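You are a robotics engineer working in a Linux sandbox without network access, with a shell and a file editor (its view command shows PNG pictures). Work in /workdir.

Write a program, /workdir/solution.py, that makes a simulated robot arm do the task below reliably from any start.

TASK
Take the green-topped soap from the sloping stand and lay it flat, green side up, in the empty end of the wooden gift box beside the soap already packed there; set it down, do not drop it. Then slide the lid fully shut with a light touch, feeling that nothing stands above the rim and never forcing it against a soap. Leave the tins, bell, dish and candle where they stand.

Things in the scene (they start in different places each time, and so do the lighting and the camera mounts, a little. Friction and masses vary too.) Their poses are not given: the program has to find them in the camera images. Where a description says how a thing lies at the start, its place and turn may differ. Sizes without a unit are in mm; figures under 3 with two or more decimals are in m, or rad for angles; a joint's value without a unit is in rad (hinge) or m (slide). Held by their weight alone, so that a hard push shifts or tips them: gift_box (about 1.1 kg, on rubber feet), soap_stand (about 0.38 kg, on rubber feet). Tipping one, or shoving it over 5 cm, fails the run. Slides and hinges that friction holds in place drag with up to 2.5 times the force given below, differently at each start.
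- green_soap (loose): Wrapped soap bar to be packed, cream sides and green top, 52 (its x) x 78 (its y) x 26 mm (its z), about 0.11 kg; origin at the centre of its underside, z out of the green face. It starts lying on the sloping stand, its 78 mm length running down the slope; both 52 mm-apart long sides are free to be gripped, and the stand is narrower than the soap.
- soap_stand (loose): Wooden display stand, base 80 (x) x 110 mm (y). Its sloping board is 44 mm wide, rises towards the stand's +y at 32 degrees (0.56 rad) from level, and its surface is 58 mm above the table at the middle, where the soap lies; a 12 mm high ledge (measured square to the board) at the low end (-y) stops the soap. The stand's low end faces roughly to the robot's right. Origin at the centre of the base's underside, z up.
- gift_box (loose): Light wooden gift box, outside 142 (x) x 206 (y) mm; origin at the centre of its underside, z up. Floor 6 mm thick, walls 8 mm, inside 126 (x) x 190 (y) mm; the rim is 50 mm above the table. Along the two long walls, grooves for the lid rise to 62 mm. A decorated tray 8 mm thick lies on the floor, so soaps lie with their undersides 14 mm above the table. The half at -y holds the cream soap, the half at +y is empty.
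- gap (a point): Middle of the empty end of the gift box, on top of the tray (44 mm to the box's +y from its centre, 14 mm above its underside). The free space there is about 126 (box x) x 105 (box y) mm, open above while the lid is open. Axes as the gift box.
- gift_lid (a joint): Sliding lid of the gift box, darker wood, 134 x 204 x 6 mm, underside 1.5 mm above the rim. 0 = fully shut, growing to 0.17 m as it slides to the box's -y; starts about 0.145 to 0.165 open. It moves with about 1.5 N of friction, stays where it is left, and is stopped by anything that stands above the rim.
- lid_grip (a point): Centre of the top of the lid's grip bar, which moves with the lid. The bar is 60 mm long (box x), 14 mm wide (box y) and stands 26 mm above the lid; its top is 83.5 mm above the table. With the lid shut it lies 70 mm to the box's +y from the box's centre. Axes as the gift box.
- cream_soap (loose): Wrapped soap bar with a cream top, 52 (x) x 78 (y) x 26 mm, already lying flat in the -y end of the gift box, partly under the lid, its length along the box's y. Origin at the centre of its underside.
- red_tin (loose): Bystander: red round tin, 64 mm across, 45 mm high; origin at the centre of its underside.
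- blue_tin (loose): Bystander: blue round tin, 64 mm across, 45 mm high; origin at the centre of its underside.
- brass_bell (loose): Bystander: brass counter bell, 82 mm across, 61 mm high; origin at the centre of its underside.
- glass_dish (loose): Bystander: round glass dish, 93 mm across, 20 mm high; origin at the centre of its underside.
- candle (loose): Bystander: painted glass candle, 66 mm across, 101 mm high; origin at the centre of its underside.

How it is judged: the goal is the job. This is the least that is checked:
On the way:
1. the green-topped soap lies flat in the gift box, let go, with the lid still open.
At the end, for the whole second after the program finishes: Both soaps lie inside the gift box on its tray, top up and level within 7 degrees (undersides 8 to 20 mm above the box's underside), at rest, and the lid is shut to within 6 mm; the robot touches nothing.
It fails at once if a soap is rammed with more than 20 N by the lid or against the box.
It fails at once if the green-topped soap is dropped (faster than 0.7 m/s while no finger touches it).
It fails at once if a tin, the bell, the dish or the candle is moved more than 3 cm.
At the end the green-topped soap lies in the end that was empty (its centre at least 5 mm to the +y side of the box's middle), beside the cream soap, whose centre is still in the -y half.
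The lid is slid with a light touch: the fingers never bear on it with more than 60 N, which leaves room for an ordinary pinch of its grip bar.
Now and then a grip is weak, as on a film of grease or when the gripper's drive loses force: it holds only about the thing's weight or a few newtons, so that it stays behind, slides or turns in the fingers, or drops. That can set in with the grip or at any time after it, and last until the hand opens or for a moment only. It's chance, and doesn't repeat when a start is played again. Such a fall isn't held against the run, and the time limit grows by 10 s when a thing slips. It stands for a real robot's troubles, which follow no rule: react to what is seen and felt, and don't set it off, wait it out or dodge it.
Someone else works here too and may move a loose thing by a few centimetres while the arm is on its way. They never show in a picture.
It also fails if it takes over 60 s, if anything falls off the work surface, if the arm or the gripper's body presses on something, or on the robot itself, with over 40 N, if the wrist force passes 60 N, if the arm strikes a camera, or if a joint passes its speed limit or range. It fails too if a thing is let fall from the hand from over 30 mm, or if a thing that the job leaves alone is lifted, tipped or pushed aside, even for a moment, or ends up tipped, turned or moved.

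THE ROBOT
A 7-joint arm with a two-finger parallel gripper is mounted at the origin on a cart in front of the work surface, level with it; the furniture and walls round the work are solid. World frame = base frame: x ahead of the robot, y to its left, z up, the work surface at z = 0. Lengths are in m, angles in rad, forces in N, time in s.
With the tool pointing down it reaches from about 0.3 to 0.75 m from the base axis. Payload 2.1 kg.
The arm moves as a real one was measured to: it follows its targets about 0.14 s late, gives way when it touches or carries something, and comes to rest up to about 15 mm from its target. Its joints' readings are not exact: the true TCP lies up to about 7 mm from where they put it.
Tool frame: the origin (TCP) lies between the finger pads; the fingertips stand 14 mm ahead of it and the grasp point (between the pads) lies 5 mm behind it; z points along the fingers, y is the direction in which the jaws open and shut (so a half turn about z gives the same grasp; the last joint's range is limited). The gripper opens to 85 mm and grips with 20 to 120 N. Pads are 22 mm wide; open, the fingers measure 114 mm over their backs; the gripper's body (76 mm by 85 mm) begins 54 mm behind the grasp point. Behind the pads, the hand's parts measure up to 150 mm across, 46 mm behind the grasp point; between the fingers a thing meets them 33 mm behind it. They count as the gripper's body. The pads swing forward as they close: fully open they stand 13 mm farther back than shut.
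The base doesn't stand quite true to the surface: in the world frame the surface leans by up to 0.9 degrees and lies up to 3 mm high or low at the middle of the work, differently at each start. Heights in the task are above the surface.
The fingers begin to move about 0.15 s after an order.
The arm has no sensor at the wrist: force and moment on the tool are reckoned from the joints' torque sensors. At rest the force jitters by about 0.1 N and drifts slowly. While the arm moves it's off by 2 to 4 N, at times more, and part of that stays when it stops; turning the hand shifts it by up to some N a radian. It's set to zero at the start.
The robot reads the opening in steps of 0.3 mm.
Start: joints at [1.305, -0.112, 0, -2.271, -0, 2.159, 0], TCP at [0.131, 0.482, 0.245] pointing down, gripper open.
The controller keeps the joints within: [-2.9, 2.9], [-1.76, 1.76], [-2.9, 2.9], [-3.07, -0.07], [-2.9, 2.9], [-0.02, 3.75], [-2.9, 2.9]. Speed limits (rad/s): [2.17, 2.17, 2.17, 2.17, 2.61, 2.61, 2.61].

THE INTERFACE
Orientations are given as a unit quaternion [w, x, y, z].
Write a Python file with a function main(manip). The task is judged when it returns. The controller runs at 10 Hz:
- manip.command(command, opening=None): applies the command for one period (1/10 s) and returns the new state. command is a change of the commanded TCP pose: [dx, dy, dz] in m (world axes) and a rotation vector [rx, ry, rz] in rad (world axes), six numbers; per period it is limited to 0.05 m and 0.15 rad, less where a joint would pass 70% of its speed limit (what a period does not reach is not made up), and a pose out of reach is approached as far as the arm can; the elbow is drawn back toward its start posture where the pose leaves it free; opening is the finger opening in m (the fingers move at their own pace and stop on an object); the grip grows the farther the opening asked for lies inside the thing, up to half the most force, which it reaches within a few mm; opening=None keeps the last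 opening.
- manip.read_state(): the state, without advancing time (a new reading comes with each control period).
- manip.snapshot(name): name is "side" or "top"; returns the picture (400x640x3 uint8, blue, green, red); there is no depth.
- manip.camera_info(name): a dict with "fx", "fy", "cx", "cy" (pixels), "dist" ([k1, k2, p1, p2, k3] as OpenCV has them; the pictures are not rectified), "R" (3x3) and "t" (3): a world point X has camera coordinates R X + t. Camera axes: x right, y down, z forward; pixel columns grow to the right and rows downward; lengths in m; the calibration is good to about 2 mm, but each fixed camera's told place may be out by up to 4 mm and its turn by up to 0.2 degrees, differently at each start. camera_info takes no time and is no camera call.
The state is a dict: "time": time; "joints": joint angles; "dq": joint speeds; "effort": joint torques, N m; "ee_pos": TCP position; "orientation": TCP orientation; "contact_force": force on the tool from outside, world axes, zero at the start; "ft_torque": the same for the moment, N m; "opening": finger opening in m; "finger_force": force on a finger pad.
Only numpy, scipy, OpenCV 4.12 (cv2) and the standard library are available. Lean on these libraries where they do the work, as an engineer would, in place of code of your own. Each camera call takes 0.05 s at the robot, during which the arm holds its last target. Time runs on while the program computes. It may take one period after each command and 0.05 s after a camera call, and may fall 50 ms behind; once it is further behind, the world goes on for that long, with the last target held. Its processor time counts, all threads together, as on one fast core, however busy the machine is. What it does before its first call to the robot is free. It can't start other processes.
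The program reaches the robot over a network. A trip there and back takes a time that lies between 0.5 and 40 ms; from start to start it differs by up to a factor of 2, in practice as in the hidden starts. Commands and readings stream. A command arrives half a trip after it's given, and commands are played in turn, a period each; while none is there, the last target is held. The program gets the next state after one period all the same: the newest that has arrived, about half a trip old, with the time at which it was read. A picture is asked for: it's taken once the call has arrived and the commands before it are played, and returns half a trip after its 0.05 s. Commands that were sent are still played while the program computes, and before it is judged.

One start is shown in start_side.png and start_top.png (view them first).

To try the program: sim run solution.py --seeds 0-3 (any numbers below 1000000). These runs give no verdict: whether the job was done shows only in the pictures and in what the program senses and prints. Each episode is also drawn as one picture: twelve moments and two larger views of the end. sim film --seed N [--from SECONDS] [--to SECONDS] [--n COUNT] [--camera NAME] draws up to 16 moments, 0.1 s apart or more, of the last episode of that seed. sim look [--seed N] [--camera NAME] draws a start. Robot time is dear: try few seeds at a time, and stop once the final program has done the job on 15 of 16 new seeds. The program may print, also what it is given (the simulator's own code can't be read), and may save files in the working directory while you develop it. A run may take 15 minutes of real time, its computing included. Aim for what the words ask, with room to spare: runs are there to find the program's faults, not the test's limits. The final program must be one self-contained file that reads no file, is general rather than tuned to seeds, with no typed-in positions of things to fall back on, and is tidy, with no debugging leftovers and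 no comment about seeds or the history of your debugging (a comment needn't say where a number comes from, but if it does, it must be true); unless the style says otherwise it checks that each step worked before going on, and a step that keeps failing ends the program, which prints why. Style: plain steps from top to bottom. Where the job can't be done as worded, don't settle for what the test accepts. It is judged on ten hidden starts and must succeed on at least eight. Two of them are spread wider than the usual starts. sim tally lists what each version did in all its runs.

View /workdir/start_side.png

View /workdir/start_top.png

```bash
cd /workdir; ls -la; sim --help; sim run --help; sim look --help; sim film --help; nproc; python3 -c "import cv2,scipy,sys;print(cv2.__version__,scipy.__version__,sys.version)"
```

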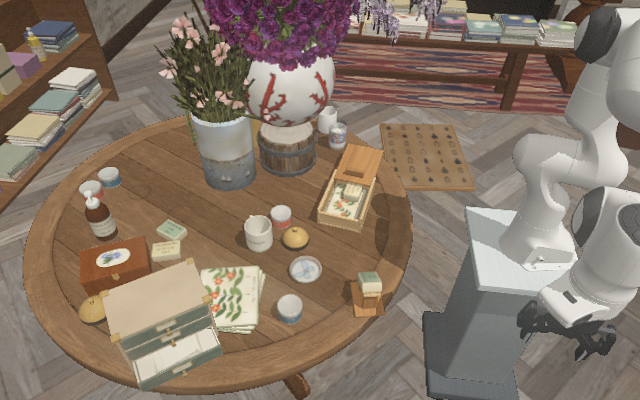

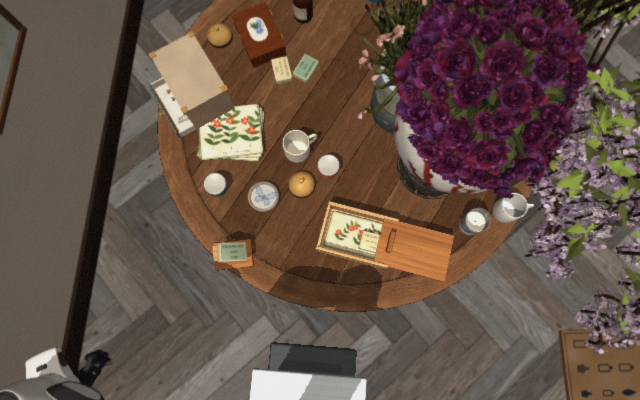

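```text
total 892
drwxr-xr-x  3 agent agent   4096 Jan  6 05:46 .
drwxr-xr-x 23 root  root    4096 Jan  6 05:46 ..
drwxr-xr-x  2 agent agent   4096 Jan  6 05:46 pics
-rw-r--r--  1 agent agent 453050 Jan  1  1970 start_side.png
-rw-r--r--  1 agent agent 445108 Jan  1  1970 start_top.png
usage: sim [-h] {run,look,film,tally} ...

positional arguments:
  {run,look,film,tally}

options:
  -h, --help            show this help message and exit
usage: sim run [-h] [--seeds SEEDS] [--film] program

positional arguments:
  program

options:
  -h, --help     show this help message and exit
  --seeds SEEDS
  --film
usage: sim look [-h] [--seed SEED] [--camera CAMERA]

options:
  -h, --help       show this help message and exit
  --seed SEED
  --camera CAMERA
usage: sim film [-h] [--seed SEED] [--from START] [--to STOP] [--n N]
                [--camera CAMERA]

options:
  -h, --help       show this help message and exit
  --seed SEED
  --from START
  --to STOP
  --n N
  --camera CAMERA
4
4.12.0 1.16.1 3.13.15 (main, Aug  5 2026, 12:25:43) [GCC 15.3.0]
```

```bash
cd /workdir; for s in 1 2; do sim look --seed $s; done; sim look --seed 1 --camera top; ls -la pics; sim tally
```

```text
picture: /workdir/pics/look_1.png
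picture: /workdir/pics/look_2.png
picture: /workdir/pics/look_3.png
total 1360
drwxr-xr-x 2 agent agent   4096 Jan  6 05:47 .
drwxr-xr-x 3 agent agent   4096 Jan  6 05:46 ..
-rw-r--r-- 1 agent agent 464777 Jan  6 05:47 look_1.png
-rw-r--r-- 1 agent agent 469706 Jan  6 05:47 look_2.png
-rw-r--r-- 1 agent agent 443341 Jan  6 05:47 look_3.png
no runs yet
```

View /workdir/pics/look_1.png

View /workdir/pics/look_3.png

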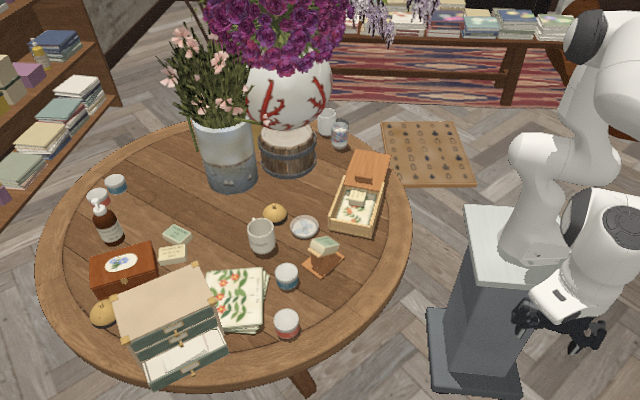

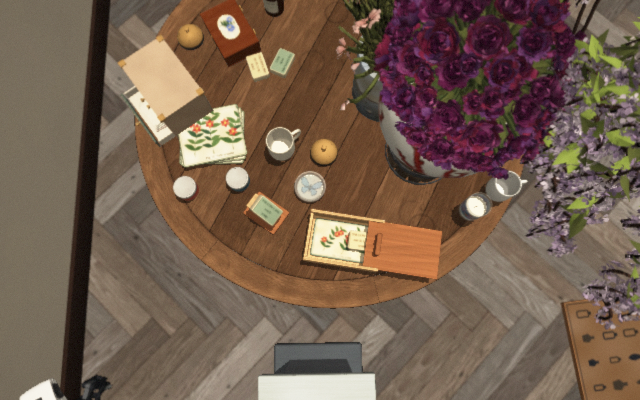

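```bash
cd /workdir; mkdir -p data; cat > probe.py <<'E'
import numpy as np, cv2, pickle, glob, time
def main(manip):
    d={}
    for n in ("top","side"):
        d[n]=manip.snapshot(n); d[n+"_info"]=manip.camera_info(n)
    d["top2"]=manip.snapshot("top")
    d["state"]=manip.read_state()
    k=time.time_ns()
    pickle.dump(d,open(f"/workdir/data/p_{k}.pkl","wb"))
    print(k, d["top_info"], d["side_info"], d["state"])
E
time sim run probe.py --seeds 0-11 | cut -c1-2500 | head -60; ls data
```

```text
seed 0: ran (1.56 s)
  peaks (forces smoothed over 0.04 s; joint_speed as a share of its limit): {'wrist_N': 0.03, 'joint_speed': 0.0}
  printed:
    1799214466167069758 {'fx': 475.7910306050444, 'fy': 475.7910306050444, 'cx': 323.43392917299764, 'cy': 202.52391981629708, 'dist': array([-0.00830269,  0.        ,  0.        ,  0.        ,  0.        ]), 'R': array([[-0.00272248, -0.99997142, -0.00705354],
           [-0.97631727,  0.00418383, -0.21630321],
           [ 0.21632654,  0.00629761, -0.97630076]]), 't': array([-0.00233322,  0.64155428,  1.25510045])} {'fx': 436.69069847242173, 'fy': 436.69069847242173, 'cx': 322.1584931211326, 'cy': 203.87423011193735, 'dist': array([0.03739981, 0.        , 0.        , 0.        , 0.        ]), 'R': array([[-0.99284217, -0.11892417, -0.01102164],
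           [-0.07453232,  0.68904468, -0.72087611],
           [ 0.093324  , -0.71489473, -0.69297631]]), 't': array([0.61260164, 0.12897159, 1.33367872])} {'time': 0.2417, 'joints': array([ 1.30500545e+00, -1.11905290e-01,  1.56435661e-05, -2.27166497e+00,
           -2.73145597e-05,  2.15907454e+00, -3.12755780e-05]), 'dq': array([-0.00027886,  0.00056998,  0.00157344, -0.00101553, -0.00084826,
            0.00125862,  0.00010449]), 'effort': array([ -0.09498766, -26.33860092,  -0.17045895,  22.47612781,
             0.58792485,   2.48605974,  -0.05911849]), 'ee_pos': array([0.13124001, 0.48210011, 0.24506457]), 'orientation': array([ 2.17719894e-04,  7.94547827e-01,  6.07201476e-01, -2.64771835e-04]), 'contact_force': array([-0.02018295, -0.03767417, -0.00478654]), 'ft_torque': array([-0.00364062,  0.0017649 ,  0.00692072]), 'finger_force': 0.0, 'opening': 0.08544900000000001}
seed 1: ran (1.51 s)
  peaks (forces smoothed over 0.04 s; joint_speed as a share of its limit): {'wrist_N': 0.03, 'joint_speed': 0.0}
  printed:
    1799214465219124883 {'fx': 475.7910306050444, 'fy': 475.7910306050444, 'cx': 323.43392917299764, 'cy': 202.52391981629708, 'dist': array([-0.00830269,  0.        ,  0.        ,  0.        ,  0.        ]), 'R': array([[-0.01897565, -0.99980478,  0.00550767],
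           [-0.9834365 ,  0.01767128, -0.18038952],
           [ 0.18025698, -0.00883945, -0.98357983]]), 't': array([-0.01226833,  0.61325219,  1.27169844])} {'fx': 436.69069847242173, 'fy': 436.69069847242173, 'cx': 322.1584931211326, 'cy': 203.87423011193735, 'dist': array([0.03739981, 0.        , 0.        , 0.        , 0.        ]), 'R': array([[-0.99476833, -0.10195156,  0.00646978],
           [-0.07566064,  0.6927266 , -0.71722055],
           [ 0.06863997, -0.71395779, -0.6968162 ]]), 't': array([0.61111709, 0.12362208, 1.36608203])} {'time': 0.2, 'joints': array([ 1.30500261e+00, -1.11873220e-01, -1.05460533e-05, -2.27160343e+00,
            6.48133580e-06,  2.15908486e+00,  7.33412177e-06]), 'dq': array([ 0.00055139, -0.00076327,  0.00233138, -0.00024395, -0.00014699,
            0.00071237,  0.00076498]), 'effort': array([ -0.31487409, -26.02244306,  -0.45599038,  22.57945051,
             0.57852962,   2.48424275,  -0.07589762]), 'ee_pos': array([0.13125467, 0.48212227, 0.24507733]), 'orientation': array([ 1.93311035e-04,  7.94574012e-01,  6.07167221e-01, -2.58381805e-04]), 'contact_force': array([-0.03587315, -0.01248112, -0.06990674]), 'ft_torque': array([-0.00191463, -0.00735526,  0.00081493]), 'finger_force': 0.0, 'opening': 0.08544900000000001}
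seed 2: ran (1.54 s)
  peaks (forces smoothed over 0.04 s; joint_speed as a share of its limit): {'wrist_N': 0.04, 'joint_speed': 0.0}
  printed:
    1799214465006562880 {'fx': 475.7910306050444, 'fy': 475.7910306050444, 'cx': 323.43392917299764, 'cy': 202.52391981629708, 'dist': array([-0.00830269,  0.        ,  0.        ,  0.        ,  0.        ]), 'R': array([[-0.02424223, -0.99954511, -0.0179412 ],
           [-0.97674638,  0.0275058 , -0.21262631],
           [ 0.21302308,  0.01236946, -0.97696887]]), 't': array([-9.31097737e-04,  6.24868691e-01,  1.28020155e+00])} {'fx': 436.69069847242173, 'fy': 436.69069847242173, 'cx': 322.1584931211326, 'cy': 203.87423011193735, 'dist': array([0.03739981, 0.        , 0.        , 0.        , 0.        ]), 'R': array([[-0.99300347, -0.11612401, -0.0214318 ],
           [-0.06723649,  0.70521644, -0.70579673],
           [ 0.09707401, -0.6994176 , -0.70809014]]), 't': array([0.63959212, 0.10972844, 1.33995871])} {'time': 0.225, 'joints': array([ 1.30500559e+00, -1.11844480e-01, -1.42831422e-05, -2.27167162e+00,
            1.93163599e-05,  2.15914622e+00,  1.70922605e-05]), 'dq': array([-0.00131281,  0.0004918 ,  0.00292579, -0.00119461, -0.00030403,
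            0.00088093,  0.00216069]), 'effort': array([  0.03416645, -26.39294385,  -0.05395127,  22.45444788,
             0.55964748,   2.47042656,  -0.07121081]), 'ee_pos': array([0.13124912, 0.48210906, 0.24503747]), 'orientation': array([ 1.99703248e-04,  7.94579357e-01,  6.07160218e-01, -2.75877625e-04]), 'contact_force': array([-0.03087632, -0.09618029, -0.04962649]), 'ft_torque': array([ 0.01993355,  0.00824816, -0.01163229]), 'finger_force': 0.0, 'opening': 0.08544900000000001}
seed 3: ran (1.52 s)
  peaks (forces smoothed over 0.04 s; joint_speed as a share of its limit): {'wrist_N': 0.03, 'joint_speed': 0.0}
  printed:
    1799214466519854342 {'fx': 475.7910306050444, 'fy': 475.7910306050444, 'cx': 323.43392917299764, 'cy': 202.52391981629708, 'dist': array([-0.00830269,  0.        ,  0.        ,  0.        ,  0.        ]), 'R': array([[ 0.01876289, -0.99981536, -0.00414648],
           [-0.97667761, -0.01744116, -0.21400154],
           [ 0.21388971,  0.00806506, -0.97682452]]), 't': array([-0.02665223,  0.62192177,  1.27019844])} {'fx': 436.69069847242173, 'fy': 436.69069847242173, 'cx': 322.1584931211326, 'cy': 203.87423011193735, 'dist': array([0.03739981, 0.        , 0.        , 0.        , 0.        ]), 'R': array([[-0.98634619, -0.1646219 ,  0.00456241],
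           [-0.11939535,  0.69573715, -0.70830401],
           [ 0.11342812, -0.69917769, -0.70589278]]), 't': array([0.62052663, 0.13238859, 1.32588203])} {'time': 0.2167, 'joints': array([ 1.30502206e+00, -1.11811786e-01, -3.30281600e-05, -2.27166238e+00,
           -5.65620352e-05,  2.15910899e+00, -1.74882097e-05]), 'dq': array([-0.00072802, -0.00040481,  0.00014202,  0.00183086, -0.00131212,
            0.00136614, -0.00118091]), 'effort': array([  0.27820066, -26.32549254,   0.20876707,  22.4528476 ,
             0.56316249,   2.46836001,  -0.05948885]), 'ee_pos': array([0.13126027, 0.48209669, 0.24502205]), 'orientation': array([ 2.42363425e-04,  7.94556715e-01,  6.07189829e-01, -2.81470258e-04]), 'contact_force': array([-0.12347879,  0.03496   ,  0.03785514]), 'ft_torque': array([-0.00629125, -0.00968674,  0.01116087]), 'finger_force': 0.0, 'opening': 0.08544900000000001}
seed 4: ran (1.52 s)
  peaks (forces smoothed over 0.04 s; joint_speed as a share of its limit): {'wrist_N': 0.03, 'joint_speed': 0.0}
  printed:
    1799214473210808870 {'fx': 475.7910306050444, 'fy': 475.7910306050444, 'cx': 323.43392917299764, 'cy': 202.52391981629708, 'dist': array([-0.00830269,  0.        ,  0.        ,  0.        ,  0.        ]), 'R': array([[-0.06963409, -0.99756883, -0.00274237],
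           [-0.97532021,  0.06865794, -0.20984892],
           [ 0.20952702, -0.01193795, -0.97772998]]), 't': array([0.01867   , 0.64772221, 1.25306407])} {'fx': 436.69069847242173, 'fy': 436.69069847242173, 'cx': 322.1584931211326, 'cy': 203.87423011193735, 'dist': array([0.03739981, 0.        , 0.        , 0.        , 0.        ]), 'R': array([[-0.98695818, -0.15837186,  0.02884279],
           [-0.12954055,  0.67499953, -0.72635727],
           [ 0.09556568, -0.72062056, -0.68671188]]), 't': array([0.62368431, 0.17481026, 1.3530966 ])} {'time': 0.2083, 'joints': array([ 1.30496338e+00, -1.11846819e-01,  6.62325869e-05, -2.27164987e+00,
           -4.17485591e-05,  2.15906830e+00, -1.89219620e-05]), 'dq': array([ 4.45587929e-04, -6.43231758e-04, -1.30684812e-03,  1.50822304e-03,
            3.65686455e-03,  2.29713372e-03,  8.59389177e-05]), 'effort': array([ -0.17606496, -25.99469846,  -0.28262462,  22.57723256,
             0.59819806,   2.50043169,  -0.08206456]), 'ee_pos': array([0.13123878, 0.48209983, 0.24504165]), 'orientation': array([ 2.39793317e-04,  7.94546646e-01,  6.07203007e-01, -2.79117323e-04]), 'contact_force': array([ 0.09586274,  0.02437616, -0.0219725 ]), 'ft_torque': array([-0.01975192, -0.00574773,  0.00393872]), 'finger_force': 0.0, 'opening': 0.08544900000000001}
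seed 5: ran (1.54 s)
  peaks (forces smoothed over 0.04 s; joint_speed as a share of its limit): {'wrist_N': 0.03, 'joint_speed': 0.0}
  printed:
    1799214473597829871 {'fx': 475.7910306050444, 'fy': 475.7910306050444, 'cx': 323.43392917299764, 'cy': 202.52391981629708, 'dist': array([-0.00830269,  0.        ,  0.        ,  0.        ,  0.        ]), 'R': array([[-0.03461255, -0.99926376, -0.01655014],
           [-0.97428996,  0.03742712, -0.22216723],
p_1799214465006562880.pkl
p_1799214465219124883.pkl
p_1799214466167069758.pkl
p_1799214466519854342.pkl
p_1799214473210808870.pkl
p_1799214473597829871.pkl
p_1799214474259709938.pkl
p_1799214475137849507.pkl
p_1799214481668079407.pkl
p_1799214482190367974.pkl
p_1799214482463939238.pkl
p_1799214483875153390.pkl

real	0m24.580s
user	0m0.018s
sys	0m0.016s
```

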